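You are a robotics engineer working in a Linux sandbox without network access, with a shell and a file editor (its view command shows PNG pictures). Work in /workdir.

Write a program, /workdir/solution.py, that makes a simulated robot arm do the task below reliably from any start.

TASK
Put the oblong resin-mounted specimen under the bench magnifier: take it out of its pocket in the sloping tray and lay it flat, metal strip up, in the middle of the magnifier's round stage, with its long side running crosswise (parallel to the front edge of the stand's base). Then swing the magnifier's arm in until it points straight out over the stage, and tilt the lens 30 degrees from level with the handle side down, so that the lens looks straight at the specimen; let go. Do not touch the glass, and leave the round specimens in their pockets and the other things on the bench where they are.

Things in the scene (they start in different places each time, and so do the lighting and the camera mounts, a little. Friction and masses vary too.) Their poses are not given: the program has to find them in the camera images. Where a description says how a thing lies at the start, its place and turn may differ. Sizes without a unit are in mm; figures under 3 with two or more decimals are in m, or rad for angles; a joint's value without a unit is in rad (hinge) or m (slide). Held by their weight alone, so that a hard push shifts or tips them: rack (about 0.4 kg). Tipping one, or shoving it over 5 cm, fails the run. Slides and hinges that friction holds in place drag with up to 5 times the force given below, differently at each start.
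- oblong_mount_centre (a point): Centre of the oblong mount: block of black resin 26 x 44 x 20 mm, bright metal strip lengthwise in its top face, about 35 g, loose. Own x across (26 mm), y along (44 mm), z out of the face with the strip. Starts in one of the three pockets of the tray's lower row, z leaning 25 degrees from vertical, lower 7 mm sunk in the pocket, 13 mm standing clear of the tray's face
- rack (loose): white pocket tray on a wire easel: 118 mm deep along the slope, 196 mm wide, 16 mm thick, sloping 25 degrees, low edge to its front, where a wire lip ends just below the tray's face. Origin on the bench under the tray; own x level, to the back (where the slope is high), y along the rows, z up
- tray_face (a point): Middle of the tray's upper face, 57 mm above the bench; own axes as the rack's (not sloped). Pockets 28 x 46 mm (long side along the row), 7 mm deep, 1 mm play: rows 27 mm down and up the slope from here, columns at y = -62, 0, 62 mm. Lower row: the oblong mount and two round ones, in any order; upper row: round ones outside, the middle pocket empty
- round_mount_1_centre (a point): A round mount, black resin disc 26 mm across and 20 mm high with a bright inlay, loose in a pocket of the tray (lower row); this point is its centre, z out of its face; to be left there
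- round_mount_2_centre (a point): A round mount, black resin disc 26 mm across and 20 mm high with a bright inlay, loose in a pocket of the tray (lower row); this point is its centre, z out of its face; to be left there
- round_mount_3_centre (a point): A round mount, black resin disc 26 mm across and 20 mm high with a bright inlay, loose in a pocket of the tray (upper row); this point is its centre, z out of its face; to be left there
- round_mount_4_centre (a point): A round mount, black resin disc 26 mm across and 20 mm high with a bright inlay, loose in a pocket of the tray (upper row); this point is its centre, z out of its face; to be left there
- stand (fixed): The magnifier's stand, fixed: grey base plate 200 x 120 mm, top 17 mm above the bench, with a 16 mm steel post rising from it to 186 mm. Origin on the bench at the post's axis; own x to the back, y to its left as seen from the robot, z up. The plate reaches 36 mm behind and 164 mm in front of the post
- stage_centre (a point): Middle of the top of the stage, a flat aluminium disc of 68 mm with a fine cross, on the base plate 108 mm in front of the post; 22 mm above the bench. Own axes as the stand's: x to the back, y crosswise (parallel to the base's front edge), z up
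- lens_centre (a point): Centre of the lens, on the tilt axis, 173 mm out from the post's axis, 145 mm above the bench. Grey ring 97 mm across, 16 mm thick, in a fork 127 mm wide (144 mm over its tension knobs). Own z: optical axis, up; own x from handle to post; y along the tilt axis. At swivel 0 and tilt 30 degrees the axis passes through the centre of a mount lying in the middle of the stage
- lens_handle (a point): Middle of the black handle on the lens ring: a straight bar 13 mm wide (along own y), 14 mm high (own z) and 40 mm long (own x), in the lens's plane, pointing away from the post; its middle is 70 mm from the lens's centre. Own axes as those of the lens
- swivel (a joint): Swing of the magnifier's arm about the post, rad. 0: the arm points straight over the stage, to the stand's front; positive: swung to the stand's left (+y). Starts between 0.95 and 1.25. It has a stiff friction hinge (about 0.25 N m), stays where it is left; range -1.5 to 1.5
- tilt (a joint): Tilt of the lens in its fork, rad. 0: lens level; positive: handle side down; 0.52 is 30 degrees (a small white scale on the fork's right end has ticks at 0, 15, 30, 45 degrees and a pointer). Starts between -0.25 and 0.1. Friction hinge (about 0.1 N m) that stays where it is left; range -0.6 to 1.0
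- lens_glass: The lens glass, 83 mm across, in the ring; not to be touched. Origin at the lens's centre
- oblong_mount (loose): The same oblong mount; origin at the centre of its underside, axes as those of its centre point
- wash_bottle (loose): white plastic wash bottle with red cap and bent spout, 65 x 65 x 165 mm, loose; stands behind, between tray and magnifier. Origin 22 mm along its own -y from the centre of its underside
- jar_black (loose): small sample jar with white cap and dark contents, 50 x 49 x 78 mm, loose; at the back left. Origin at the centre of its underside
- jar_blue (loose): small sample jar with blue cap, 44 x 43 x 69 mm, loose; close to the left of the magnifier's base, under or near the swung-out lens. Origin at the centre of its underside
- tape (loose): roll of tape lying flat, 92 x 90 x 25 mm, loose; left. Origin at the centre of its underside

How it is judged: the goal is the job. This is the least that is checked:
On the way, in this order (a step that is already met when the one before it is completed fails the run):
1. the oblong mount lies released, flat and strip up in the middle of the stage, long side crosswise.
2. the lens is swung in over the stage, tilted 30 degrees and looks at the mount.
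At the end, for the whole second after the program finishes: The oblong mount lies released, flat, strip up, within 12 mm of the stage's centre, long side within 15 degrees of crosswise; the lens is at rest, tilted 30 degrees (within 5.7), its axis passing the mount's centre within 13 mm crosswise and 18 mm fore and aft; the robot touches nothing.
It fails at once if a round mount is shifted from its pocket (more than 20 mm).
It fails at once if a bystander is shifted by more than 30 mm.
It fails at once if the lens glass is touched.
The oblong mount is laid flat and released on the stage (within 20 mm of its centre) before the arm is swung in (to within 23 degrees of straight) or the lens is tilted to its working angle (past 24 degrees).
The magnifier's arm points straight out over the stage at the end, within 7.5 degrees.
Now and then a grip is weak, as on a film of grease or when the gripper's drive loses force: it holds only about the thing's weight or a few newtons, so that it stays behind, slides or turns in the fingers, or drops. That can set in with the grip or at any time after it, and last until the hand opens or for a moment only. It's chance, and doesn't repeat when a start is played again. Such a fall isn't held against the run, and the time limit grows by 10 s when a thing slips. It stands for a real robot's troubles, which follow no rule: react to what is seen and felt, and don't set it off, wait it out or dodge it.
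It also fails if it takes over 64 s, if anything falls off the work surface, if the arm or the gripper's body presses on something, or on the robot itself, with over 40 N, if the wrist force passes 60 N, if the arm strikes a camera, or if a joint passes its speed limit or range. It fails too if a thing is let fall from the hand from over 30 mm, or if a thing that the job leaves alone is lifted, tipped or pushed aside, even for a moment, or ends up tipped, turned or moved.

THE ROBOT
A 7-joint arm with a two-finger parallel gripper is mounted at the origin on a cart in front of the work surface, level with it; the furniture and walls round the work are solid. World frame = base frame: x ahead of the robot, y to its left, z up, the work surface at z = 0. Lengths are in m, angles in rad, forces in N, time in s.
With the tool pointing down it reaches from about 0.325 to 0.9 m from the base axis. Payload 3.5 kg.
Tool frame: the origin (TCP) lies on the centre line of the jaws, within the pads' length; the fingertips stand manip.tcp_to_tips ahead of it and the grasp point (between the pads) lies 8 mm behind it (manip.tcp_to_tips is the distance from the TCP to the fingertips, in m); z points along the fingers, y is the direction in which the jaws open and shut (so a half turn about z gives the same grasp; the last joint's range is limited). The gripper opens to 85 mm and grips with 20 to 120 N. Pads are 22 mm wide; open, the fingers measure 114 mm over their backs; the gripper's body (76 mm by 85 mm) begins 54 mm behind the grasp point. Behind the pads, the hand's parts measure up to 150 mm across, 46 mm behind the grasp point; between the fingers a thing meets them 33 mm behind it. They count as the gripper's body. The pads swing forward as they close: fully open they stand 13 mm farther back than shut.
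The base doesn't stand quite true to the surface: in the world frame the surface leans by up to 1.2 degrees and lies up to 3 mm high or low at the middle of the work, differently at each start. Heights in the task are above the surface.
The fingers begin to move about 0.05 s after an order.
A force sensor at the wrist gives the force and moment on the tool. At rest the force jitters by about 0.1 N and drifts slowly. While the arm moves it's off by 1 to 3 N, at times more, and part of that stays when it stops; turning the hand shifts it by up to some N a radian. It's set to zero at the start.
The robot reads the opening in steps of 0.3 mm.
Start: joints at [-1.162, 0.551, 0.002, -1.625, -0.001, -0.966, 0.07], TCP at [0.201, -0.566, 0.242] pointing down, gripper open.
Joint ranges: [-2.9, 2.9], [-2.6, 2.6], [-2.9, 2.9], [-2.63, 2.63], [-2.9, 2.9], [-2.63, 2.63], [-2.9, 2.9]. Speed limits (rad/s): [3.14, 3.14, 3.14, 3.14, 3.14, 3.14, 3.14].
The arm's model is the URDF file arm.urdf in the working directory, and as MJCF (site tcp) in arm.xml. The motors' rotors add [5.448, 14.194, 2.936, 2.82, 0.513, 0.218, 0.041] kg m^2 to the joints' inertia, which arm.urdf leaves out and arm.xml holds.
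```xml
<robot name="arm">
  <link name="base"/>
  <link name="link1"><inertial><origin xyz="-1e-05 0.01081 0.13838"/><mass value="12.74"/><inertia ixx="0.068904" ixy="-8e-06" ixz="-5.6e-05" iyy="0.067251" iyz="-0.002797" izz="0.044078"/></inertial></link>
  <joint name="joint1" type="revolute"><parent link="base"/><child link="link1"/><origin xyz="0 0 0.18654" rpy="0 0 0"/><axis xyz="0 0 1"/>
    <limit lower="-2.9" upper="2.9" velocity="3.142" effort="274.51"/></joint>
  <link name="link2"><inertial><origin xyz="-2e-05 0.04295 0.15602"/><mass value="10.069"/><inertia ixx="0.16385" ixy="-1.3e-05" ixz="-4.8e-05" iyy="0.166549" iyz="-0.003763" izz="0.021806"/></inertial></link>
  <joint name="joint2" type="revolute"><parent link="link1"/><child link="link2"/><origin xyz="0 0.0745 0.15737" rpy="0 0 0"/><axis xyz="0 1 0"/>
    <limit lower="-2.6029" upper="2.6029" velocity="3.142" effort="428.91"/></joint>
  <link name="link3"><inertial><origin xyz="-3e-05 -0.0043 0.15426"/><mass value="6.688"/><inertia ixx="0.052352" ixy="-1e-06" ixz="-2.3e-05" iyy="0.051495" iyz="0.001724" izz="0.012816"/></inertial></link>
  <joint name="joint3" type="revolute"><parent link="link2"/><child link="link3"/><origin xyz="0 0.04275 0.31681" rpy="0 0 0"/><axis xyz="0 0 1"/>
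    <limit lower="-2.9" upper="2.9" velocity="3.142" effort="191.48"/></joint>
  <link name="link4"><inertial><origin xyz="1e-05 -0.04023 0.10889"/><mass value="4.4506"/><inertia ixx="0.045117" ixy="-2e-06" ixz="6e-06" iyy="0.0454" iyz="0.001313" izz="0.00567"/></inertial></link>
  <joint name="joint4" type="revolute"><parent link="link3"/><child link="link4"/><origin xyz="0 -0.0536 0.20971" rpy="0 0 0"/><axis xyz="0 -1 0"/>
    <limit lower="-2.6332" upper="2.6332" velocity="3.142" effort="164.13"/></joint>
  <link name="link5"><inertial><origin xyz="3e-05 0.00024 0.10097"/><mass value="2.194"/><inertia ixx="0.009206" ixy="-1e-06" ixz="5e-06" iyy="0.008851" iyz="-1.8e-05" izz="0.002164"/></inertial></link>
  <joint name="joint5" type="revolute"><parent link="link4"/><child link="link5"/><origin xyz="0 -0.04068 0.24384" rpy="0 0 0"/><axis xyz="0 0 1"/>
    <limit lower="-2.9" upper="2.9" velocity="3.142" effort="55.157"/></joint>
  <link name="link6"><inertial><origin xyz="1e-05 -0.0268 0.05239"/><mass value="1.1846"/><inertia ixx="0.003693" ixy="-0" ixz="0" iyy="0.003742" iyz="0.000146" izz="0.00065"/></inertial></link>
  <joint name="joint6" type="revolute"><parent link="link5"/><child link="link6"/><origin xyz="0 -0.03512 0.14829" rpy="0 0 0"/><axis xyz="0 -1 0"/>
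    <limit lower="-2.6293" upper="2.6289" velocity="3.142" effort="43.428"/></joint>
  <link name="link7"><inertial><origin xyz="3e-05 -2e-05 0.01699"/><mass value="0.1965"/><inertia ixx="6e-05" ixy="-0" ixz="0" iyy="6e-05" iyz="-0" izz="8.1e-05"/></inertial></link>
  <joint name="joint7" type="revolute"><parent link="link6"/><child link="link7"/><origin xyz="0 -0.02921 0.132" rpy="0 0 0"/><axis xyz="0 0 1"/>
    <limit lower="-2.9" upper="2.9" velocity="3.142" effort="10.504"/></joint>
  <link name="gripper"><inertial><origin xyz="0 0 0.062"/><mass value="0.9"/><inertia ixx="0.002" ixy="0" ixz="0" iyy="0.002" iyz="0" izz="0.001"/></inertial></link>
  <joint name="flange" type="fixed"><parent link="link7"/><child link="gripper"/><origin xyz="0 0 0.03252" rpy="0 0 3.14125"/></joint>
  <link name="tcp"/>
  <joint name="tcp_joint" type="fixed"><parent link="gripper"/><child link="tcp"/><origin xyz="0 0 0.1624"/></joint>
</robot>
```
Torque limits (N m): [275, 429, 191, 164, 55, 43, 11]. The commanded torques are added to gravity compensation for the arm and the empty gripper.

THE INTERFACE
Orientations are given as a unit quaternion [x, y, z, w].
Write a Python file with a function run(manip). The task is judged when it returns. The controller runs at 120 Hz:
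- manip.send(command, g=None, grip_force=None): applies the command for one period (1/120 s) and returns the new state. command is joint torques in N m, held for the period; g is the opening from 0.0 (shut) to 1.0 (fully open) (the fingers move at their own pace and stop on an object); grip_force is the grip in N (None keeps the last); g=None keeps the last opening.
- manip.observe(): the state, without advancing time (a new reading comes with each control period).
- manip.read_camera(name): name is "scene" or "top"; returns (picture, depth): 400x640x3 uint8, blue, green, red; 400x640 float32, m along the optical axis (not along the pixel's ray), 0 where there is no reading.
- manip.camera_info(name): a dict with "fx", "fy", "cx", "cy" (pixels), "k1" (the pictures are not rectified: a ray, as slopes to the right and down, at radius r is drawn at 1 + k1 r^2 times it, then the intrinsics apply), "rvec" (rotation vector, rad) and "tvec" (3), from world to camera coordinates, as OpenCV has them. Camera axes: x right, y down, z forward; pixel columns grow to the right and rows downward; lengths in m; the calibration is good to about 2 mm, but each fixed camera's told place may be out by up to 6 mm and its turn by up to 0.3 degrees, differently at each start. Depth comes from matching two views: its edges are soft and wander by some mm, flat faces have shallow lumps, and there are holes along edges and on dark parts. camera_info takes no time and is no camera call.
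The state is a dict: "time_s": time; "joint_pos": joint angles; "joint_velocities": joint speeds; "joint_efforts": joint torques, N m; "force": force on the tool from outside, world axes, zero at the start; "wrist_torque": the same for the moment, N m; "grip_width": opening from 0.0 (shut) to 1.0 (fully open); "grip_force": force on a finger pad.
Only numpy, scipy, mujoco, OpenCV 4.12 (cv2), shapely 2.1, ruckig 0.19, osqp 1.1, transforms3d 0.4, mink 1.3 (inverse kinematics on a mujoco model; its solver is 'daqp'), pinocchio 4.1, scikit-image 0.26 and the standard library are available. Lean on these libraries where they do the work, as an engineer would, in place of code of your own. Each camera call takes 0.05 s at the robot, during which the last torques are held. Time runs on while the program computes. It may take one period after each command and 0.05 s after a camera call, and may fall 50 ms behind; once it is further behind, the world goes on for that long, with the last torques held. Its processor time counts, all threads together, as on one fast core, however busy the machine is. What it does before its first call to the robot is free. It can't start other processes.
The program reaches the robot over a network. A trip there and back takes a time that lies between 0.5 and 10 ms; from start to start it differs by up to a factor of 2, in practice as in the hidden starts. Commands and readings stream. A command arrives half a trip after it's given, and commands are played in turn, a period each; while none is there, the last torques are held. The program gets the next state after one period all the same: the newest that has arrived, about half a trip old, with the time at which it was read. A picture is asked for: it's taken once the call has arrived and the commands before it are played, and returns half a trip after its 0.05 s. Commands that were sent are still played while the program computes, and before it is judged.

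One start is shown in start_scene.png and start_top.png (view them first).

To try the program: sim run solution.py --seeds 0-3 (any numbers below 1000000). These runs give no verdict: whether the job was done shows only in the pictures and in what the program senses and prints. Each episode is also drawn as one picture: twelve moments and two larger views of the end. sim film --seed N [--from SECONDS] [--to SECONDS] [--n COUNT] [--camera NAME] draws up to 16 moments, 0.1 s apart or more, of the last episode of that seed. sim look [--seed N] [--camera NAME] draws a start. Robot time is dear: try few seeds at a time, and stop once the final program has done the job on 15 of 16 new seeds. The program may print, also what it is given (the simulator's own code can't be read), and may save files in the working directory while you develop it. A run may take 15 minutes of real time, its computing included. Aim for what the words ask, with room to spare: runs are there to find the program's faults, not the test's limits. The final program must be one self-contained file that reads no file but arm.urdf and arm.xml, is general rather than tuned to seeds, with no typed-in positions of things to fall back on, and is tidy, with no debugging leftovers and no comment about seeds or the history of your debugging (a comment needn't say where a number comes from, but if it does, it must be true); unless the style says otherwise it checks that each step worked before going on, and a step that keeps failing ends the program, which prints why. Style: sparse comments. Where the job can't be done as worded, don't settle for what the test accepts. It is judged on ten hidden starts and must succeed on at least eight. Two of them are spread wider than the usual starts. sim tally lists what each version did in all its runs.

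View /workdir/start_scene.png

View /workdir/start_top.png

```bash
cd /workdir; ls -la; cat arm.xml; sim --help; nproc; python -V
```

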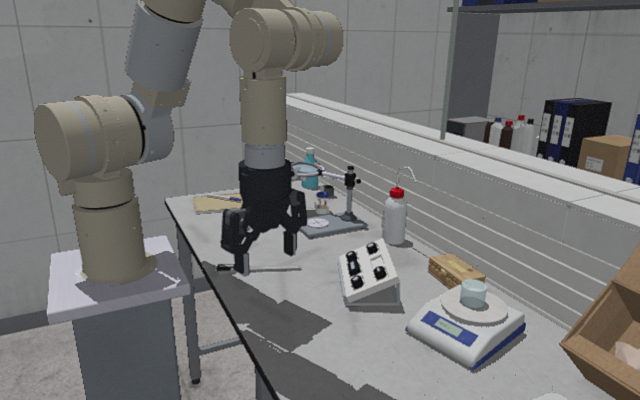

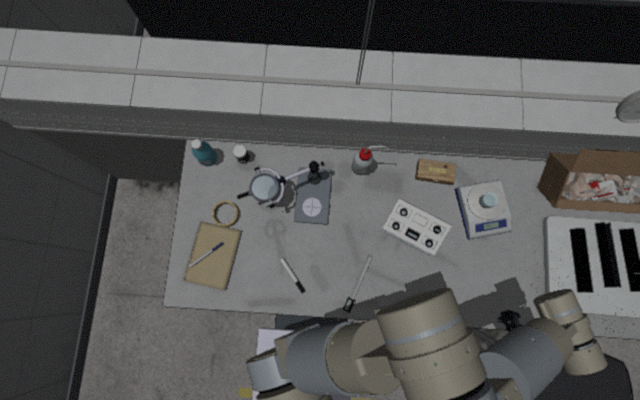

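```text
total 824
drwxr-xr-x  3 agent agent   4096 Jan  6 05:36 .
drwxr-xr-x 23 root  root    4096 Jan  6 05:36 ..
-rw-r--r--  1 agent agent   3490 Jan  1  1970 arm.urdf
-rw-r--r--  1 agent agent   2423 Jan  1  1970 arm.xml
drwxr-xr-x  2 agent agent   4096 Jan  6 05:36 pics
-rw-r--r--  1 agent agent 384431 Jan  1  1970 start_scene.png
-rw-r--r--  1 agent agent 435831 Jan  1  1970 start_top.png
<mujoco model="arm">
  <compiler angle="radian" eulerseq="XYZ"/>
  <worldbody>
    <body name="link1" pos="0 0 0.18654" euler="0 0 0">
      <joint name="joint1" axis="0 0 1" range="-2.9 2.9" armature="5.45"/>
      <inertial pos="-1e-05 0.01081 0.13838" mass="12.74" fullinertia="0.068904 0.067251 0.044078 -8e-06 -5.6e-05 -0.002797"/>
      <body name="link2" pos="0 0.0745 0.15737" euler="0 0 0">
        <joint name="joint2" axis="0 1 0" range="-2.6029 2.6029" armature="14.2"/>
        <inertial pos="-2e-05 0.04295 0.15602" mass="10.069" fullinertia="0.16385 0.166549 0.021806 -1.3e-05 -4.8e-05 -0.003763"/>
        <body name="link3" pos="0 0.04275 0.31681" euler="0 0 0">
          <joint name="joint3" axis="0 0 1" range="-2.9 2.9" armature="2.94"/>
          <inertial pos="-3e-05 -0.0043 0.15426" mass="6.688" fullinertia="0.052352 0.051495 0.012816 -1e-06 -2.3e-05 0.001724"/>
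          <body name="link4" pos="0 -0.0536 0.20971" euler="0 0 0">
            <joint name="joint4" axis="0 -1 0" range="-2.6332 2.6332" armature="2.82"/>
            <inertial pos="1e-05 -0.04023 0.10889" mass="4.4506" fullinertia="0.045117 0.0454 0.00567 -2e-06 6e-06 0.001313"/>
            <body name="link5" pos="0 -0.04068 0.24384" euler="0 0 0">
              <joint name="joint5" axis="0 0 1" range="-2.9 2.9" armature="0.513"/>
              <inertial pos="3e-05 0.00024 0.10097" mass="2.194" fullinertia="0.009206 0.008851 0.002164 -1e-06 5e-06 -1.8e-05"/>
              <body name="link6" pos="0 -0.03512 0.14829" euler="0 0 0">
                <joint name="joint6" axis="0 -1 0" range="-2.6293 2.6289" armature="0.218"/>
                <inertial pos="1e-05 -0.0268 0.05239" mass="1.1846" fullinertia="0.003693 0.003742 0.00065 -0 0 0.000146"/>
                <body name="link7" pos="0 -0.02921 0.132" euler="0 0 0">
                  <joint name="joint7" axis="0 0 1" range="-2.9 2.9" armature="0.0408"/>
                  <inertial pos="3e-05 -2e-05 0.01699" mass="0.1965" fullinertia="6e-05 6e-05 8.1e-05 -0 0 -0"/>
                  <body name="gripper" pos="0 0 0.03252" euler="0 0 3.14125">
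                    <inertial pos="0 0 0.062" mass="0.9" diaginertia="0.002 0.002 0.001"/>
                    <site name="tcp" pos="0 0 0.1624"/>
                  </body>
                </body>
              </body>
            </body>
          </body>
        </body>
      </body>
    </body>
  </worldbody>
</mujoco>usage: sim [-h] {run,look,film,tally} ...

positional arguments:
  {run,look,film,tally}

options:
  -h, --help            show this help message and exit
4
Python 3.13.15
```

```bash
cd /workdir; for c in run look film tally; do sim $c --help; done; ls pics; python -c "import matplotlib; print(matplotlib.__version__)"
```

```text
usage: sim run [-h] [--seeds SEEDS] [--film] program

positional arguments:
  program

options:
  -h, --help     show this help message and exit
  --seeds SEEDS
  --film
usage: sim look [-h] [--seed SEED] [--camera CAMERA]

options:
  -h, --help       show this help message and exit
  --seed SEED
  --camera CAMERA
usage: sim film [-h] [--seed SEED] [--from START] [--to STOP] [--n N]
                [--camera CAMERA]

options:
  -h, --help       show this help message and exit
  --seed SEED
  --from START
  --to STOP
  --n N
  --camera CAMERA
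usage: sim tally [-h] [program]

positional arguments:
  program

options:
  -h, --help  show this help message and exit
Traceback (most recent call last):
  File "<string>", line 1, in <module>
    import matplotlib; print(matplotlib.__version__)
    ^^^^^^^^^^^^^^^^^
ModuleNotFoundError: No module named 'matplotlib'
```

```bash
cd /workdir; mkdir -p dev data; cat > dev/cap.py <<'E'
import numpy as np, pickle, time, os
def run(m):
    s=m.observe(); print(s); print(m.tcp_to_tips, [a for a in dir(m) if not a.startswith('_')])
    out={'info':{c:m.camera_info(c) for c in('scene','top')},'scene':[], 'top':[], 'q':s['joint_pos']}
    for i in range(6):
        for c in ('scene','top'):
            out[c].append(m.read_camera(c))
    s=m.send(np.zeros(7)); print(s); print(out['info'])
    n=len(os.listdir('/workdir/data'))
    pickle.dump(out,open('/workdir/data/cap_%d_%d.pkl'%(int(time.time()*1000),os.getpid()),'wb'))
E
sim run dev/cap.py --seeds 0; ls data pics
```

```text
seed 0: ran (1.92 s)
  peaks (forces smoothed over 0.04 s; joint_speed as a share of its limit): {'wrist_N': 1.12, 'joint_speed': 0.03}
  printed:
    {'time_s': 0.0, 'joint_pos': array([-1.16206066e+00,  5.60391886e-01,  3.10487194e-03, -1.63036871e+00,
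           -1.46237208e-04, -9.65443746e-01,  7.03177640e-02]), 'joint_velocities': array([-2.49879415e-03, -1.03596172e-03, -2.06011464e-03, -8.15682068e-05,
            1.17430411e-03,  3.82857388e-03,  3.77794948e-04]), 'joint_efforts': array([-4.83369778e-01, -6.70214524e+01, -5.20663697e+00,  1.78975302e+01,
           -1.03966472e+00, -1.14143684e-01,  1.70030034e-02]), 'force': array([0., 0., 0.]), 'wrist_torque': array([-0.00172556, -0.00111616, -0.00259552]), 'grip_force': 0.0, 'grip_width': 1.0004683840749415}
    0.011 ['IKError', 'camera_info', 'observe', 'read_camera', 'send', 'tcp_to_tips']
    {'time_s': 0.6167, 'joint_pos': array([-1.16199924e+00,  5.60377354e-01,  3.11881231e-03, -1.63035905e+00,
           -1.33930695e-04, -9.65431959e-01,  7.02938699e-02]), 'joint_velocities': array([-3.25054847e-05,  4.41689557e-05,  5.31229623e-04,  2.87997484e-04,
           -2.03276059e-05, -9.85346852e-04,  2.34883926e-04]), 'joint_efforts': array([-4.57434754e-01, -6.54605749e+01, -5.22368569e+00,  1.71794214e+01,
           -1.17762986e+00,  7.61525507e-03,  6.21550217e-03]), 'force': array([ 0.06183947, -0.06865519,  0.04646749]), 'wrist_torque': array([-2.44309404e-03, -3.02168690e-03,  5.44484724e-05]), 'grip_force': 0.0, 'grip_width': 1.0004683840749415}
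    {'scene': {'fx': 477.2040154486318, 'fy': 477.2040154486318, 'cx': 316.8713631668631, 'cy': 198.25950027926456, 'k1': -0.005157620518622832, 'rvec': array([ 1.82312652, -0.45893872,  0.28760978]), 'tvec': array([-0.50262675,  0.19602952,  1.21407257])}, 'top': {'fx': 408.58555134896653, 'fy': 408.58555134896653, 'cx': 320.34031603055047, 'cy': 200.8090163911519, 'k1': 0.012900379508330062, 'rvec': array([ 2.09980042, -2.11110696,  0.21373838]), 'tvec': array([-0.00743962,  0.5842554 ,  1.31164438])}}
seed 0 drawn, picture: /workdir/pics/film_1_0.png
1 run
data:
cap_1799213813425_994.pkl

pics:
film_1_0.png
```

```bash
cd /workdir; mv data/cap_*.pkl data/s0.pkl; for s in 1 2 3 4 5 6 7; do sim run dev/cap.py --seeds $s >/dev/null; mv data/cap_*.pkl data/s$s.pkl; done
cat > dev/v.py <<'E'
import pickle,cv2,numpy as np
ims=[];ims2=[]
for s in range(8):
    d=pickle.load(open(f'data/s{s}.pkl','rb'))
    for c in('scene','top'):
        i=d['info'][c];R=cv2.Rodrigues(i['rvec'])[0];print(s,c,(-R.T@i['tvec']).round(3),round(i['fx']),round(i['k1'],3))
    ims.append(d['top'][0][0]);ims2.append(d['scene'][0][0])
cv2.imwrite('pics/a.png',np.vstack([np.hstack(ims[i:i+2]) for i in range(0,8,2)]))
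cv2.imwrite('pics/b.png',np.vstack([np.hstack(ims2[i:i+2]) for i in range(0,8,2)]))
E
python dev/v.py
```

View /workdir/pics/a.png

View /workdir/pics/b.png

```text
0 scene [-0.03  -1.219  0.527] 477 -0.005
0 top [ 0.295 -0.023  1.405] 409 0.013
1 scene [-0.005 -1.194  0.551] 477 -0.005
1 top [ 0.318 -0.016  1.402] 409 0.013
2 scene [-0.036 -1.221  0.527] 477 -0.005
2 top [ 0.276 -0.045  1.425] 409 0.013
3 scene [-0.036 -1.205  0.529] 477 -0.005
3 top [ 0.268 -0.034  1.413] 409 0.013
4 scene [-0.012 -1.189  0.575] 477 -0.005
4 top [ 0.313 -0.015  1.4  ] 409 0.013
5 scene [-0.023 -1.195  0.518] 477 -0.005
5 top [ 0.272 -0.044  1.423] 409 0.013
6 scene [-0.004 -1.187  0.569] 477 -0.005
6 top [ 0.299 -0.043  1.431] 409 0.013
7 scene [-0.049 -1.215  0.511] 477 -0.005
7 top [ 0.283 -0.032  1.393] 409 0.013
```

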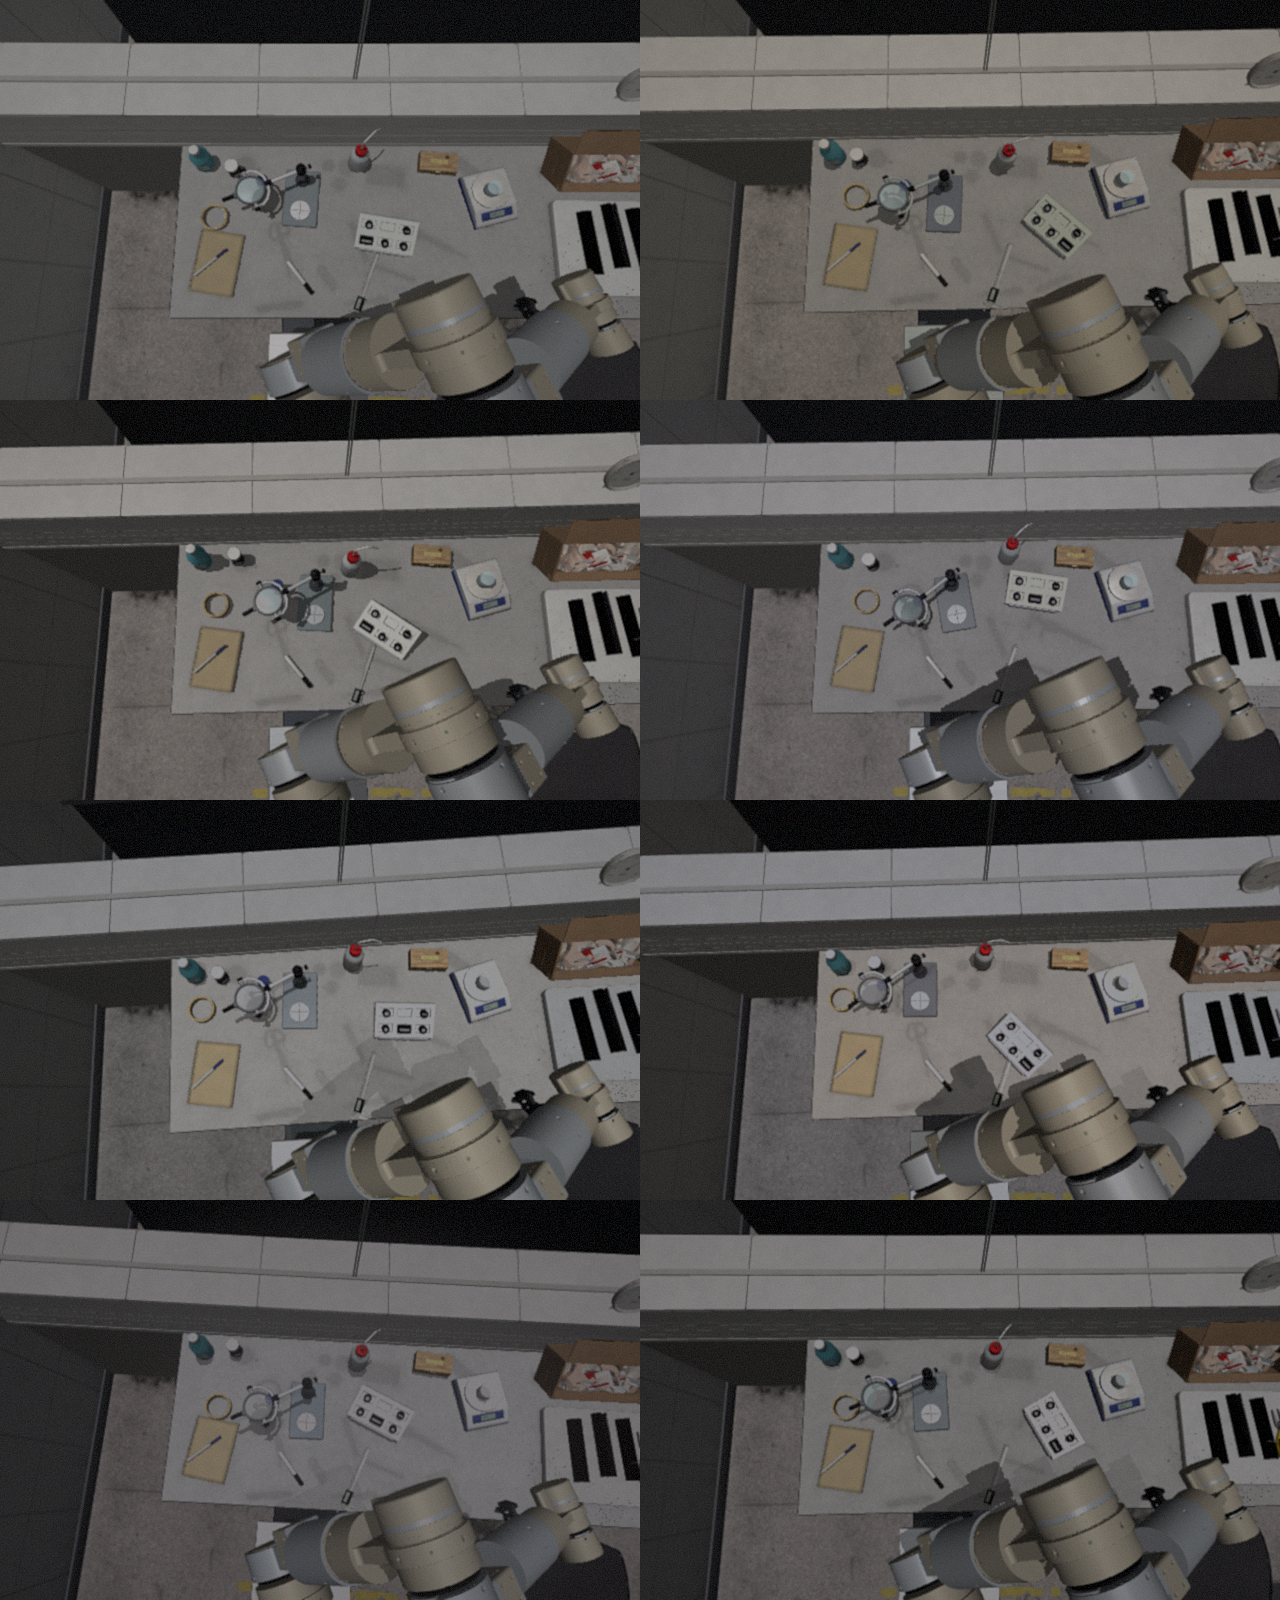

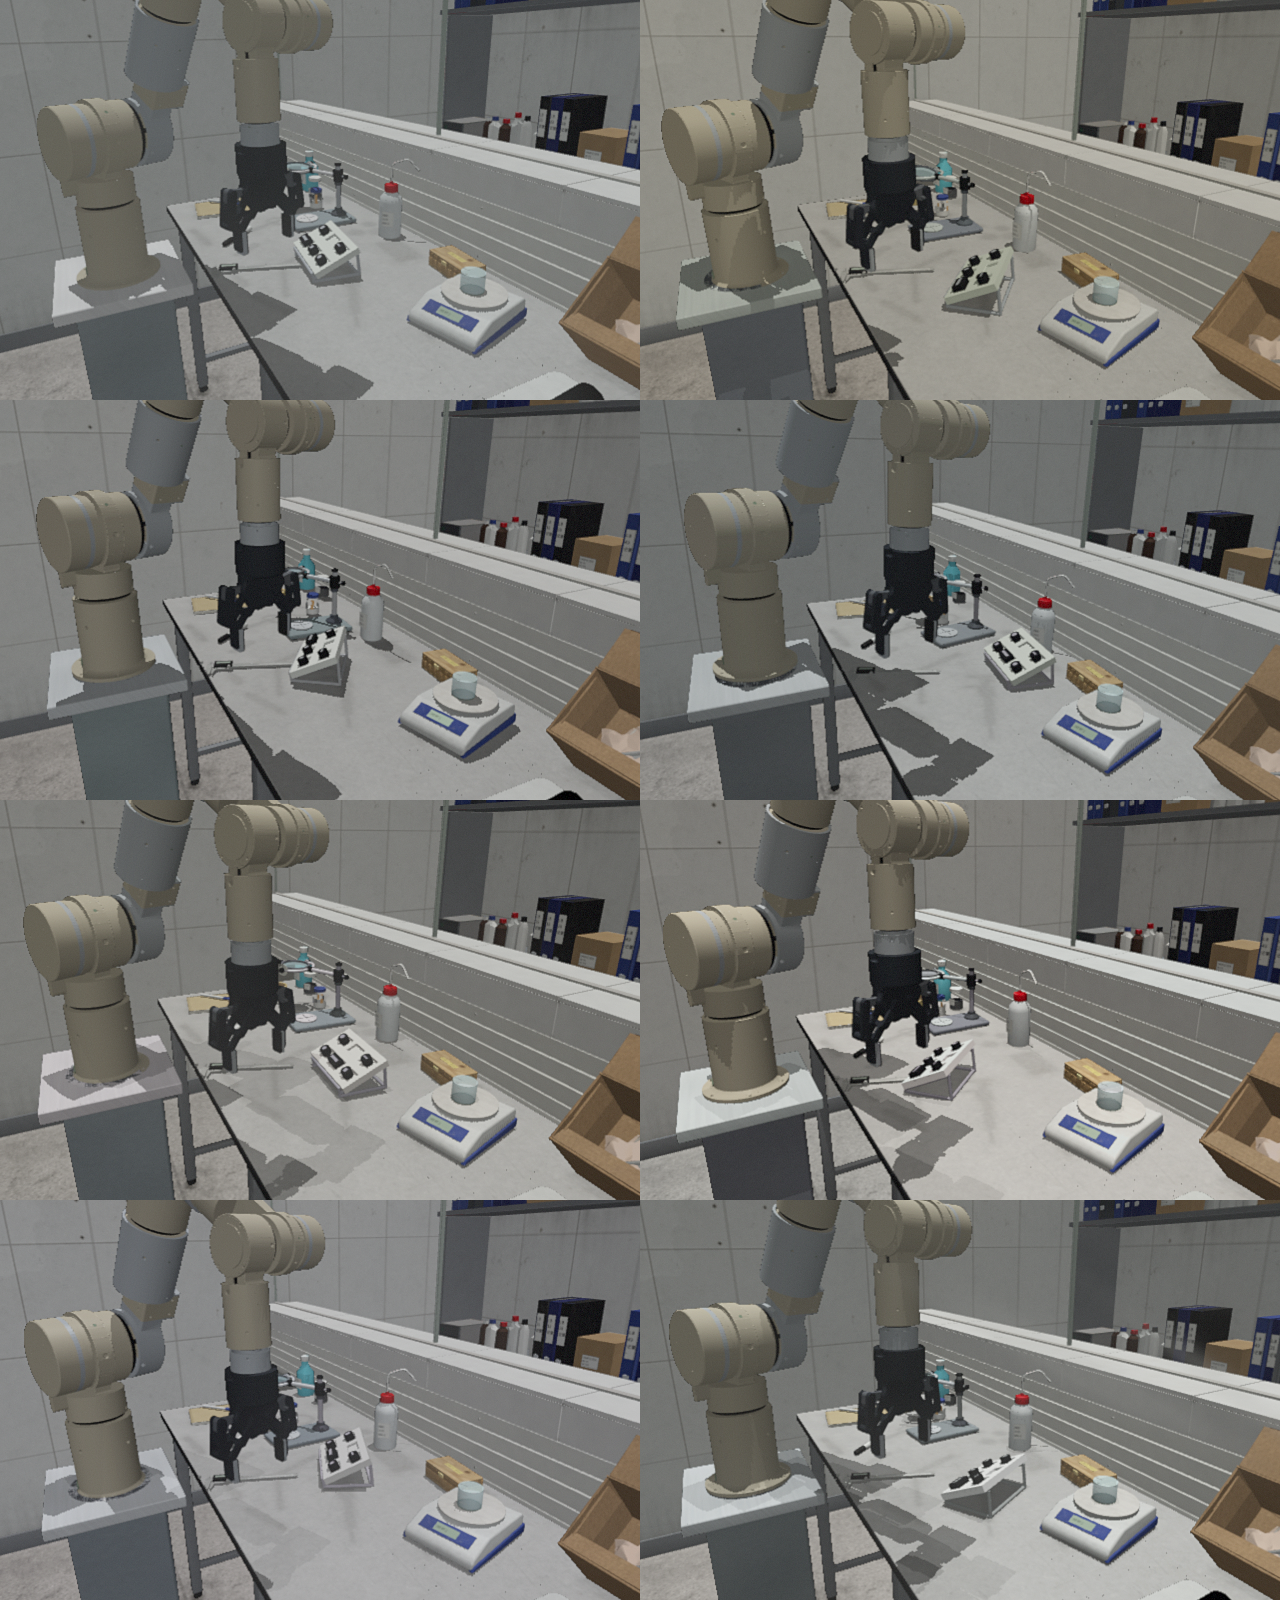

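```bash
cd /workdir; cat > dev/common.py <<'E'
import pickle,cv2,numpy as np
def load(s): return pickle.load(open(f'/workdir/data/s{s}.pkl','rb'))
def avg(fr):
    im=np.mean([f[0] for f in fr],0); D=np.array([f[1] for f in fr]); n=(D>0).sum(0)
    return im, D.sum(0)/np.maximum(n,1)
def cloud(i,d):
    v,u=np.mgrid[:400,:640]; x=(u-i['cx'])/i['fx'];y=(v-i['cy'])/i['fy']
    a,b=x,y
    for _ in range(4):
        k=1+i['k1']*(a*a+b*b);a,b=x/k,y/k
    R=cv2.Rodrigues(i['rvec'])[0]
    return (np.stack([a*d,b*d,d],-1)-i['tvec'])@R
E
cat > dev/v.py <<'E'
from common import *
rows=[]
for s in (0,2,5):
    d=load(s); im,D=avg(d['top']); P=cloud(d['info']['top'],D)
    A=np.array([f[1] for f in d['top']]); print(np.median(A.std(0)[200:300,200:400]), np.array([f[0] for f in d['top']]).std(0)[200:300,200:400].mean())
    h=cv2.applyColorMap(np.clip((P[...,2]+.01)/.2*255,0,255).astype('u1'),cv2.COLORMAP_TURBO);h[D==0]=0
    c=(slice(130,280),slice(190,450))
    rows.append(np.hstack([cv2.resize(np.clip(x[c]*k,0,255).astype('u1'),None,fx=3.6,fy=3.6,interpolation=cv2.INTER_CUBIC if k>1 else 0) for x,k in((im,1.5),(h,1))]))
cv2.imwrite('pics/a.png',np.vstack(rows))
E
python dev/v.py
```

View /workdir/pics/a.png

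```text
0.002752191 2.090987266022064
0.002850575 2.0853970589225708
0.0028727932 2.087005185632879
```

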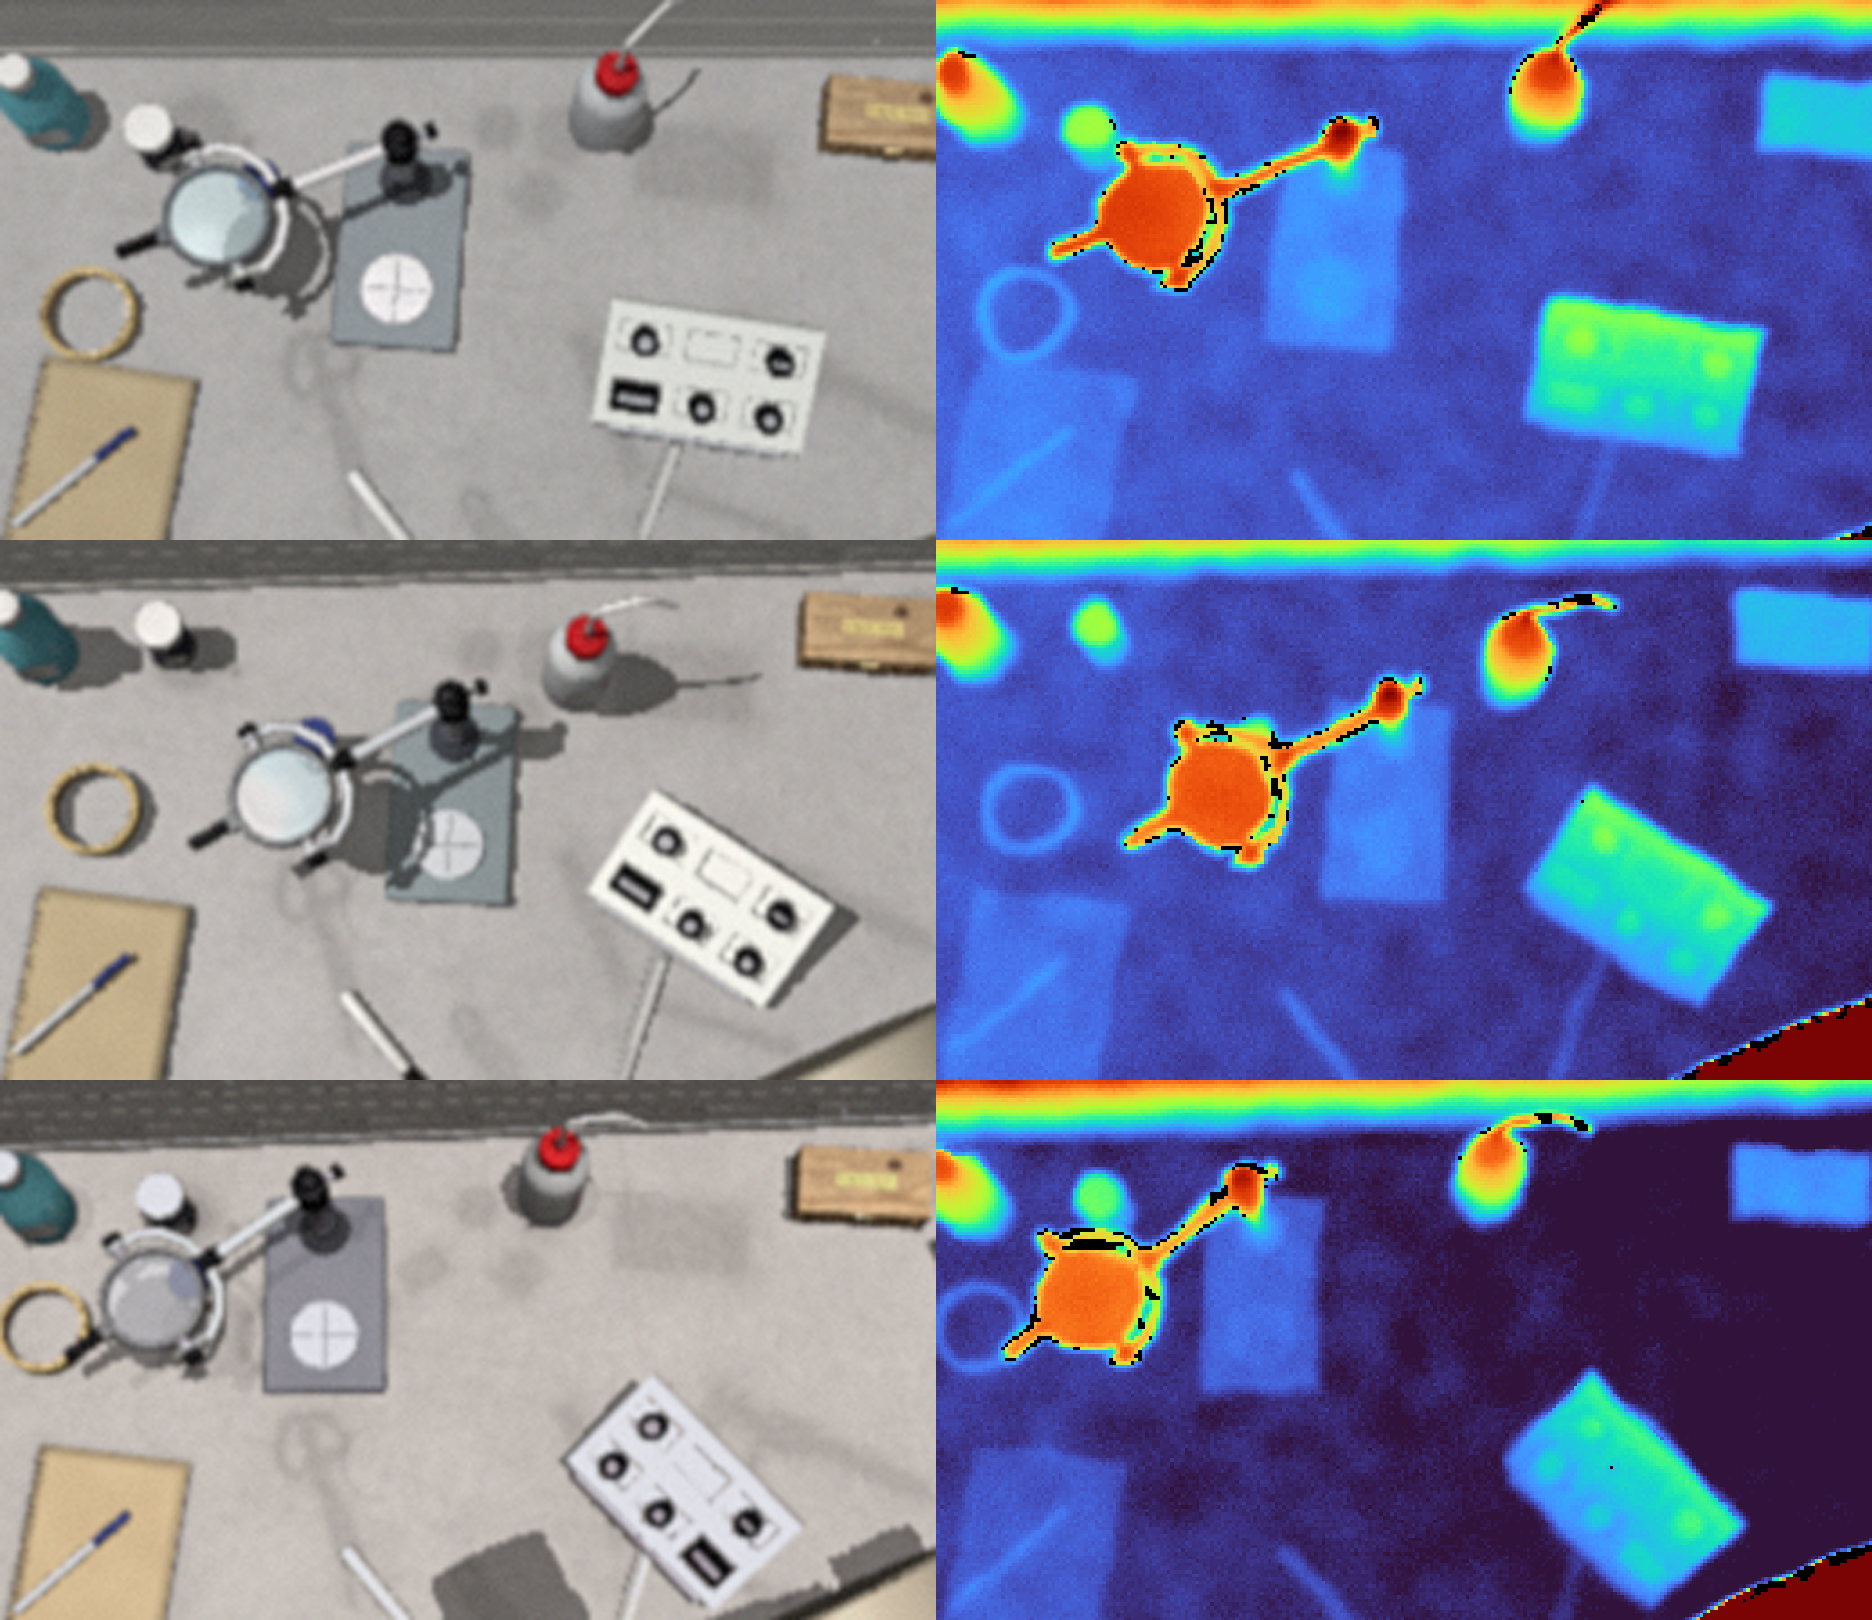

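```bash
cd /workdir; cat > dev/v.py <<'E'
from common import *
for s in range(8):
    d=load(s); im,D=avg(d['top']); P=cloud(d['info']['top'],D)
    m=(D>0)&(P[...,0]>.25)&(P[...,0]<.75)&(abs(P[...,1]+.05)<.45)&(abs(P[...,2])<.03)
    Q=P[m];A=np.c_[Q[:,0]-.55,Q[:,1],np.ones(len(Q))];k=np.ones(len(Q),bool)
    for t in(.01,.006,.004,.004,.004):
        c=np.linalg.lstsq(A[k],Q[k,2],rcond=None)[0];k=abs(A@c-Q[:,2])<t
    im2,D2=avg(d['scene']); P2=cloud(d['info']['scene'],D2)
    m=(D2>0)&(P2[...,0]>.25)&(P2[...,0]<.75)&(abs(P2[...,1]+.05)<.45)&(abs(P2[...,2])<.03)
    Q=P2[m];A=np.c_[Q[:,0]-.55,Q[:,1],np.ones(len(Q))];k=np.ones(len(Q),bool)
    for t in(.01,.006,.004,.004,.004):
        c2=np.linalg.lstsq(A[k],Q[k,2],rcond=None)[0];k=abs(A@c2-Q[:,2])<t
    print(s,np.degrees(c[:2]).round(2),(c[2]*1e3).round(1),'|',np.degrees(c2[:2]).round(2),(c2[2]*1e3).round(1))
    if s==0:
        for n,(u,v) in dict(post=(301,170),stage=(300,210),lens=(250,190),handle=(228,198),tray=(386,235),bottle=(361,151),scale=(490,190),key=(600,250),chair=(610,380),ledge=(300,90),wall=(300,140),edge=(250,315),box=(600,150)).items(): print(n,P[v,u].round(3))
        h=cv2.applyColorMap(np.clip((P[...,2]+.1)/.6*255,0,255).astype('u1'),cv2.COLORMAP_TURBO);h[D==0]=0
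        cv2.imwrite('pics/a.png',cv2.resize(h,None,fx=2,fy=2))
E
python dev/v.py
```

View /workdir/pics/a.png

```text
0 [-0.05  0.69] 7.5 | [-0.11  0.9 ] 11.8
post [0.66  0.049 0.171]
stage [0.559 0.059 0.033]
lens [0.599 0.209 0.159]
handle [0.576 0.28  0.149]
tray [ 0.468 -0.227  0.057]
bottle [ 0.724 -0.142  0.162]
scale [ 0.609 -0.565  0.1  ]
key [ 0.416 -0.92   0.054]
chair [-0.049 -1.117 -0.299]
ledge [0.883 0.048 0.267]
wall [0.808 0.06  0.043]
edge [ 0.211  0.227 -0.009]
box [ 0.704 -0.86   0.211]
1 [-1.13  0.14] -7.9 | [-0.85  0.24] 3.2
2 [0.3  0.91] 2.8 | [0.29 1.14] 2.4
3 [0.98 0.14] -3.1 | [1.3  0.22] -5.4
4 [-0.89 -0.16] -5.5 | [-0.71 -0.13] 5.4
5 [-0.1   1.03] -5.9 | [-0.04  0.92] -3.0
6 [-0.69  0.07] 5.9 | [-0.65  0.2 ] 5.2
7 [0.76 1.02] -1.6 | [0.38 1.01] 1.2
```

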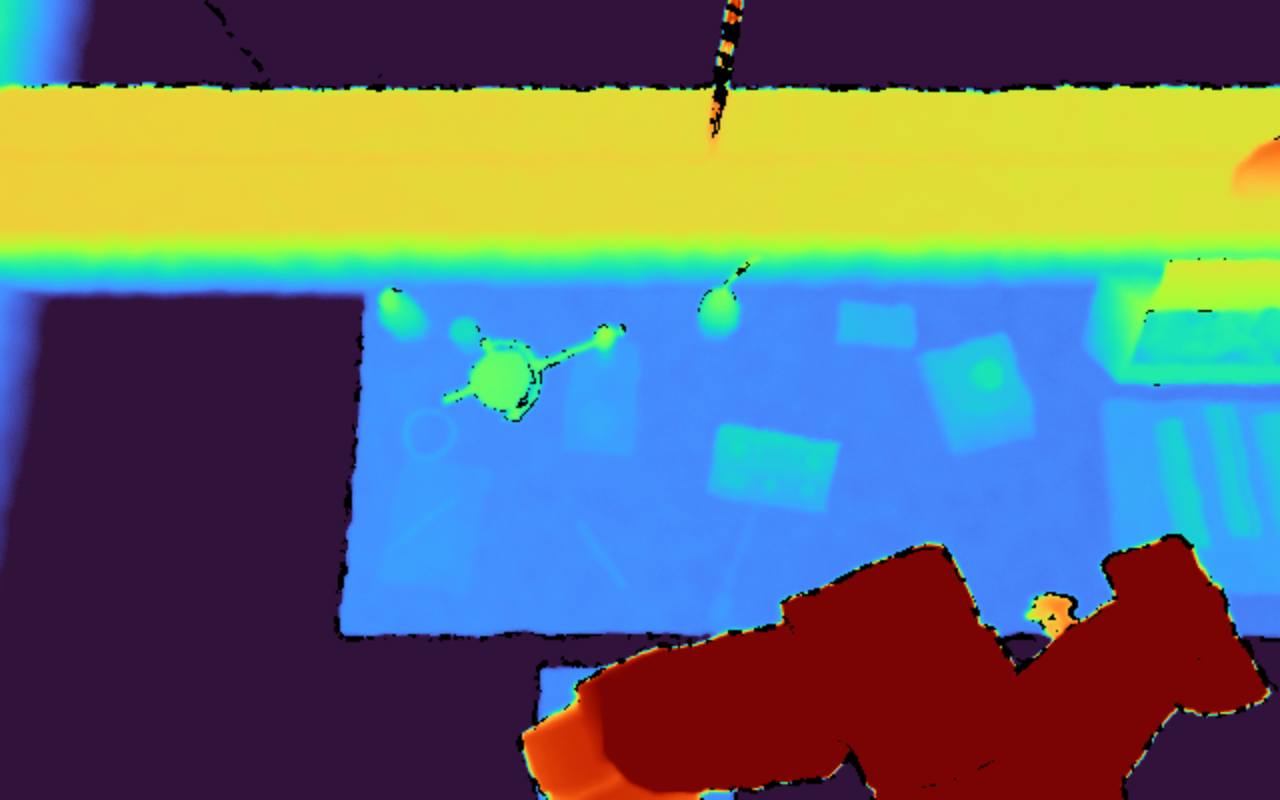

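```bash
cd /workdir; cat > dev/arm.py <<'E'
import cv2
import mink
import mujoco
import numpy as np
from ruckig import InputParameter, Ruckig, Trajectory
from scipy import ndimage
from scipy.interpolate import CubicSpline
from scipy.optimize import least_squares, minimize
from scipy.spatial.transform import Rotation

DT = 1 / 120
MAX_OPENING = 0.085


class Failure(Exception):
    pass


def pose(position=(0, 0, 0), rotation=None):
    T = np.eye(4)
    T[:3, 3] = position
    if rotation is not None:
        T[:3, :3] = rotation
    return T


def shift(x=0.0, y=0.0, z=0.0):
    return pose((x, y, z))


def turn(axis, angle):
    return pose(rotation=cv2.Rodrigues(np.eye(3)['xyz'.index(axis)] * angle)[0])


def apply(T, points):
    return np.asarray(points) @ T[:3, :3].T + T[:3, 3]


def between(A, B, s):
    spin = Rotation.from_matrix(B[:3, :3] @ A[:3, :3].T).as_rotvec()
    return pose(A[:3, 3] + s * (B[:3, 3] - A[:3, 3]), cv2.Rodrigues(s * spin)[0] @ A[:3, :3])


class Arm:
    """Computed-torque control along planned joint paths."""

    BANDWIDTH = 24.0
    LATENCY = 0.012

    def __init__(self, manip):
        self.model = mujoco.MjModel.from_xml_path('arm.xml')
        self.model.opt.gravity[:] = 0
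        self.data = mujoco.MjData(self.model)
        self.config = mink.Configuration(self.model)
        self.tool_task = mink.FrameTask('tcp', 'site', position_cost=1.0, orientation_cost=0.3)
        self.posture_task = mink.PostureTask(self.model, cost=[1e-5, 1e-5, 3e-3, 1e-5, 1e-3, 1e-5, 1e-5])
        self.posture_task.set_target(np.zeros(7))
        self.limits = [mink.ConfigurationLimit(self.model, min_distance_from_limits=0.05)]
        self.manip = manip
        self.state = manip.observe()
        self.target = np.array(self.state['joint_pos'])
        self.integral = np.zeros(7)
        self.opening, self.squeeze = 1.0, 40.0
        self.log = []

    def fk(self, q):
        self.data.qpos[:] = q
        mujoco.mj_kinematics(self.model, self.data)
        return pose(self.data.site_xpos[0], self.data.site_xmat[0].reshape(3, 3))

    def tool(self):
        return self.fk(self.state['joint_pos'])

    def ik(self, T, q):
        self.config.update(q)
        self.tool_task.set_target(mink.SE3.from_matrix(T))
        for _ in range(40):
            step = mink.solve_ik(self.config, [self.tool_task, self.posture_task], 1.0, 'daqp', 1e-4, limits=self.limits)
            self.config.integrate_inplace(step / max(1.0, np.abs(step).max() / 0.3), 1.0)
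            error = self.tool_task.compute_error(self.config)
            if np.abs(error[:3]).max() < 2e-4 and np.abs(error[3:]).max() < 1e-3:
                return self.config.q.copy()
        raise Failure('pose out of reach: %s' % T[:3, 3].round(3))

    def step(self, q_ref, v_ref=0.0, a_ref=0.0):
        q, v = self.state['joint_pos'], self.state['joint_velocities']
        w = self.BANDWIDTH
        error = q_ref - q
        self.integral = np.clip(self.integral + error * DT, -0.002, 0.002)
        self.data.qpos[:], self.data.qvel[:] = q, v
        self.data.qacc[:] = a_ref + w * w * (error + 5.0 * self.integral) + 1.6 * w * (v_ref - v)
        mujoco.mj_inverse(self.model, self.data)
        limit = 0.8 * np.array([275, 429, 191, 164, 55, 43, 11])
        torque = np.clip(self.data.qfrc_inverse, -limit, limit)
        s = self.state
        self.log.append(np.r_[s['time_s'], q, v, q_ref, torque, s['force'], s['grip_width'], s['grip_force'], np.zeros(7) + v_ref])
        self.state = self.manip.send(torque, self.opening, self.squeeze)
        self.target = np.array(q_ref)

    def hold(self, seconds):
        for _ in range(max(1, round(seconds / DT))):
            self.step(self.target)

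    def follow(self, joints, speed=1.2, seconds=0.0, stop=None):
        joints = np.array(joints)
        path = CubicSpline(np.linspace(0, 1, len(joints)), joints)
        rate = max(np.abs(path(np.linspace(0, 1, 50), 1)).max(), 1e-3)
        request, timing = InputParameter(1), Trajectory(1)
        request.target_position = [1.0]
        request.max_velocity = [min(speed / rate, 1 / max(seconds, 1e-2))]
        request.max_acceleration = [3.0 / rate]
        request.max_jerk = [15.0 / rate]
        Ruckig(1).calculate(request, timing)
        self.hold(2 * DT)
        start = self.state['time_s']
        while (t := self.state['time_s'] - start) < timing.duration:
            (s,), (ds,), _ = timing.at_time(t)
            (s1,), (ds1,), (dds1,) = timing.at_time(min(t + self.LATENCY, timing.duration))
            self.step(path(s), path(s, 1) * ds, path(s1, 2) * ds1 ** 2 + path(s1, 1) * dds1)
            if stop and stop():
                return False
        self.target = joints[-1]
        return True
E
cat > dev/t1_tail.py <<'E'

def frame(p,z,y):
    z=np.array(z,float);z/=np.linalg.norm(z);y=np.array(y,float);y-=z*(y@z);y/=np.linalg.norm(y)
    return pose(p,np.c_[np.cross(y,z),y,z])
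def poses():
    return [frame((.44,0,.17),(.3,.8,-.55),(1,0,0)),frame((.50,0,.17),(.7,.5,-.4),(1,-1,0)),frame((.44,-.05,.17),(-.4,.75,-.5),(1,0,0))]
def run(m):
    import pickle,time
    a=Arm(m); out={'info':{c:m.camera_info(c) for c in('scene','top')},'shots':[]}
    def shot():
        a.hold(.4)
        fr=[m.read_camera('top') for _ in range(5)];sc=[m.read_camera('scene') for _ in range(2)]
        a.hold(DT)
        out['shots'].append(dict(top=fr,scene=sc,T=a.tool(),w=a.state['grip_width']))
    shot()
    for T in poses():
        t=time.process_time();q=a.ik(T,a.target);print(q.round(2),time.process_time()-t)
        a.follow([a.target,q]); shot()
        a.opening=1-a.opening; a.hold(.6); shot()
    out['log']=np.array(a.log)
    pickle.dump(out,open('/workdir/data/t1.pkl','wb'))
E
cat dev/arm.py dev/t1_tail.py > dev/t1.py
cat > dev/v.py <<'E'
from t1 import *
class M:
    def observe(s): return {'joint_pos':np.array([-1.162, 0.551, 0.002, -1.625, -0.001, -0.966, 0.07])}
a=Arm(M()); print(a.tool().round(3)); q=a.target
for T in poses():
    q1=a.ik(T,q); print(q1.round(2))
    for s in np.linspace(0,1,6):
        p=a.fk(q+s*(q1-q))[:3,3]; print('  ',p.round(2),a.data.xpos[4].round(2),a.data.xpos[6].round(2))
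    q=q1
E
python dev/v.py
```

```text
[[ 0.335 -0.942  0.     0.201]
 [-0.942 -0.335  0.    -0.565]
 [-0.    -0.    -1.     0.242]
 [ 0.     0.     0.     1.   ]]
[-1.46  0.8   1.32 -2.4   0.55 -0.44 -2.18]
   [ 0.2  -0.57  0.24] [ 0.17 -0.23  0.79] [ 0.23 -0.55  0.57]
   [ 0.31 -0.47  0.16] [ 0.17 -0.27  0.77] [ 0.29 -0.51  0.48]
   [ 0.39 -0.34  0.11] [ 0.17 -0.31  0.75] [ 0.33 -0.45  0.42]
   [ 0.44 -0.21  0.11] [ 0.16 -0.34  0.72] [ 0.36 -0.38  0.38]
   [ 0.46 -0.1   0.13] [ 0.16 -0.37  0.7 ] [ 0.37 -0.31  0.37]
   [ 0.44 -0.    0.17] [ 0.15 -0.4   0.67] [ 0.36 -0.25  0.37]
Traceback (most recent call last):
  File "/workdir/dev/v.py", line 6, in <module>
    q1=a.ik(T,q); print(q1.round(2))
  File "/workdir/dev/t1.py", line 83, in ik
    raise Failure('pose out of reach: %s' % T[:3, 3].round(3))
t1.Failure: pose out of reach: [0.5  0.   0.17]
```

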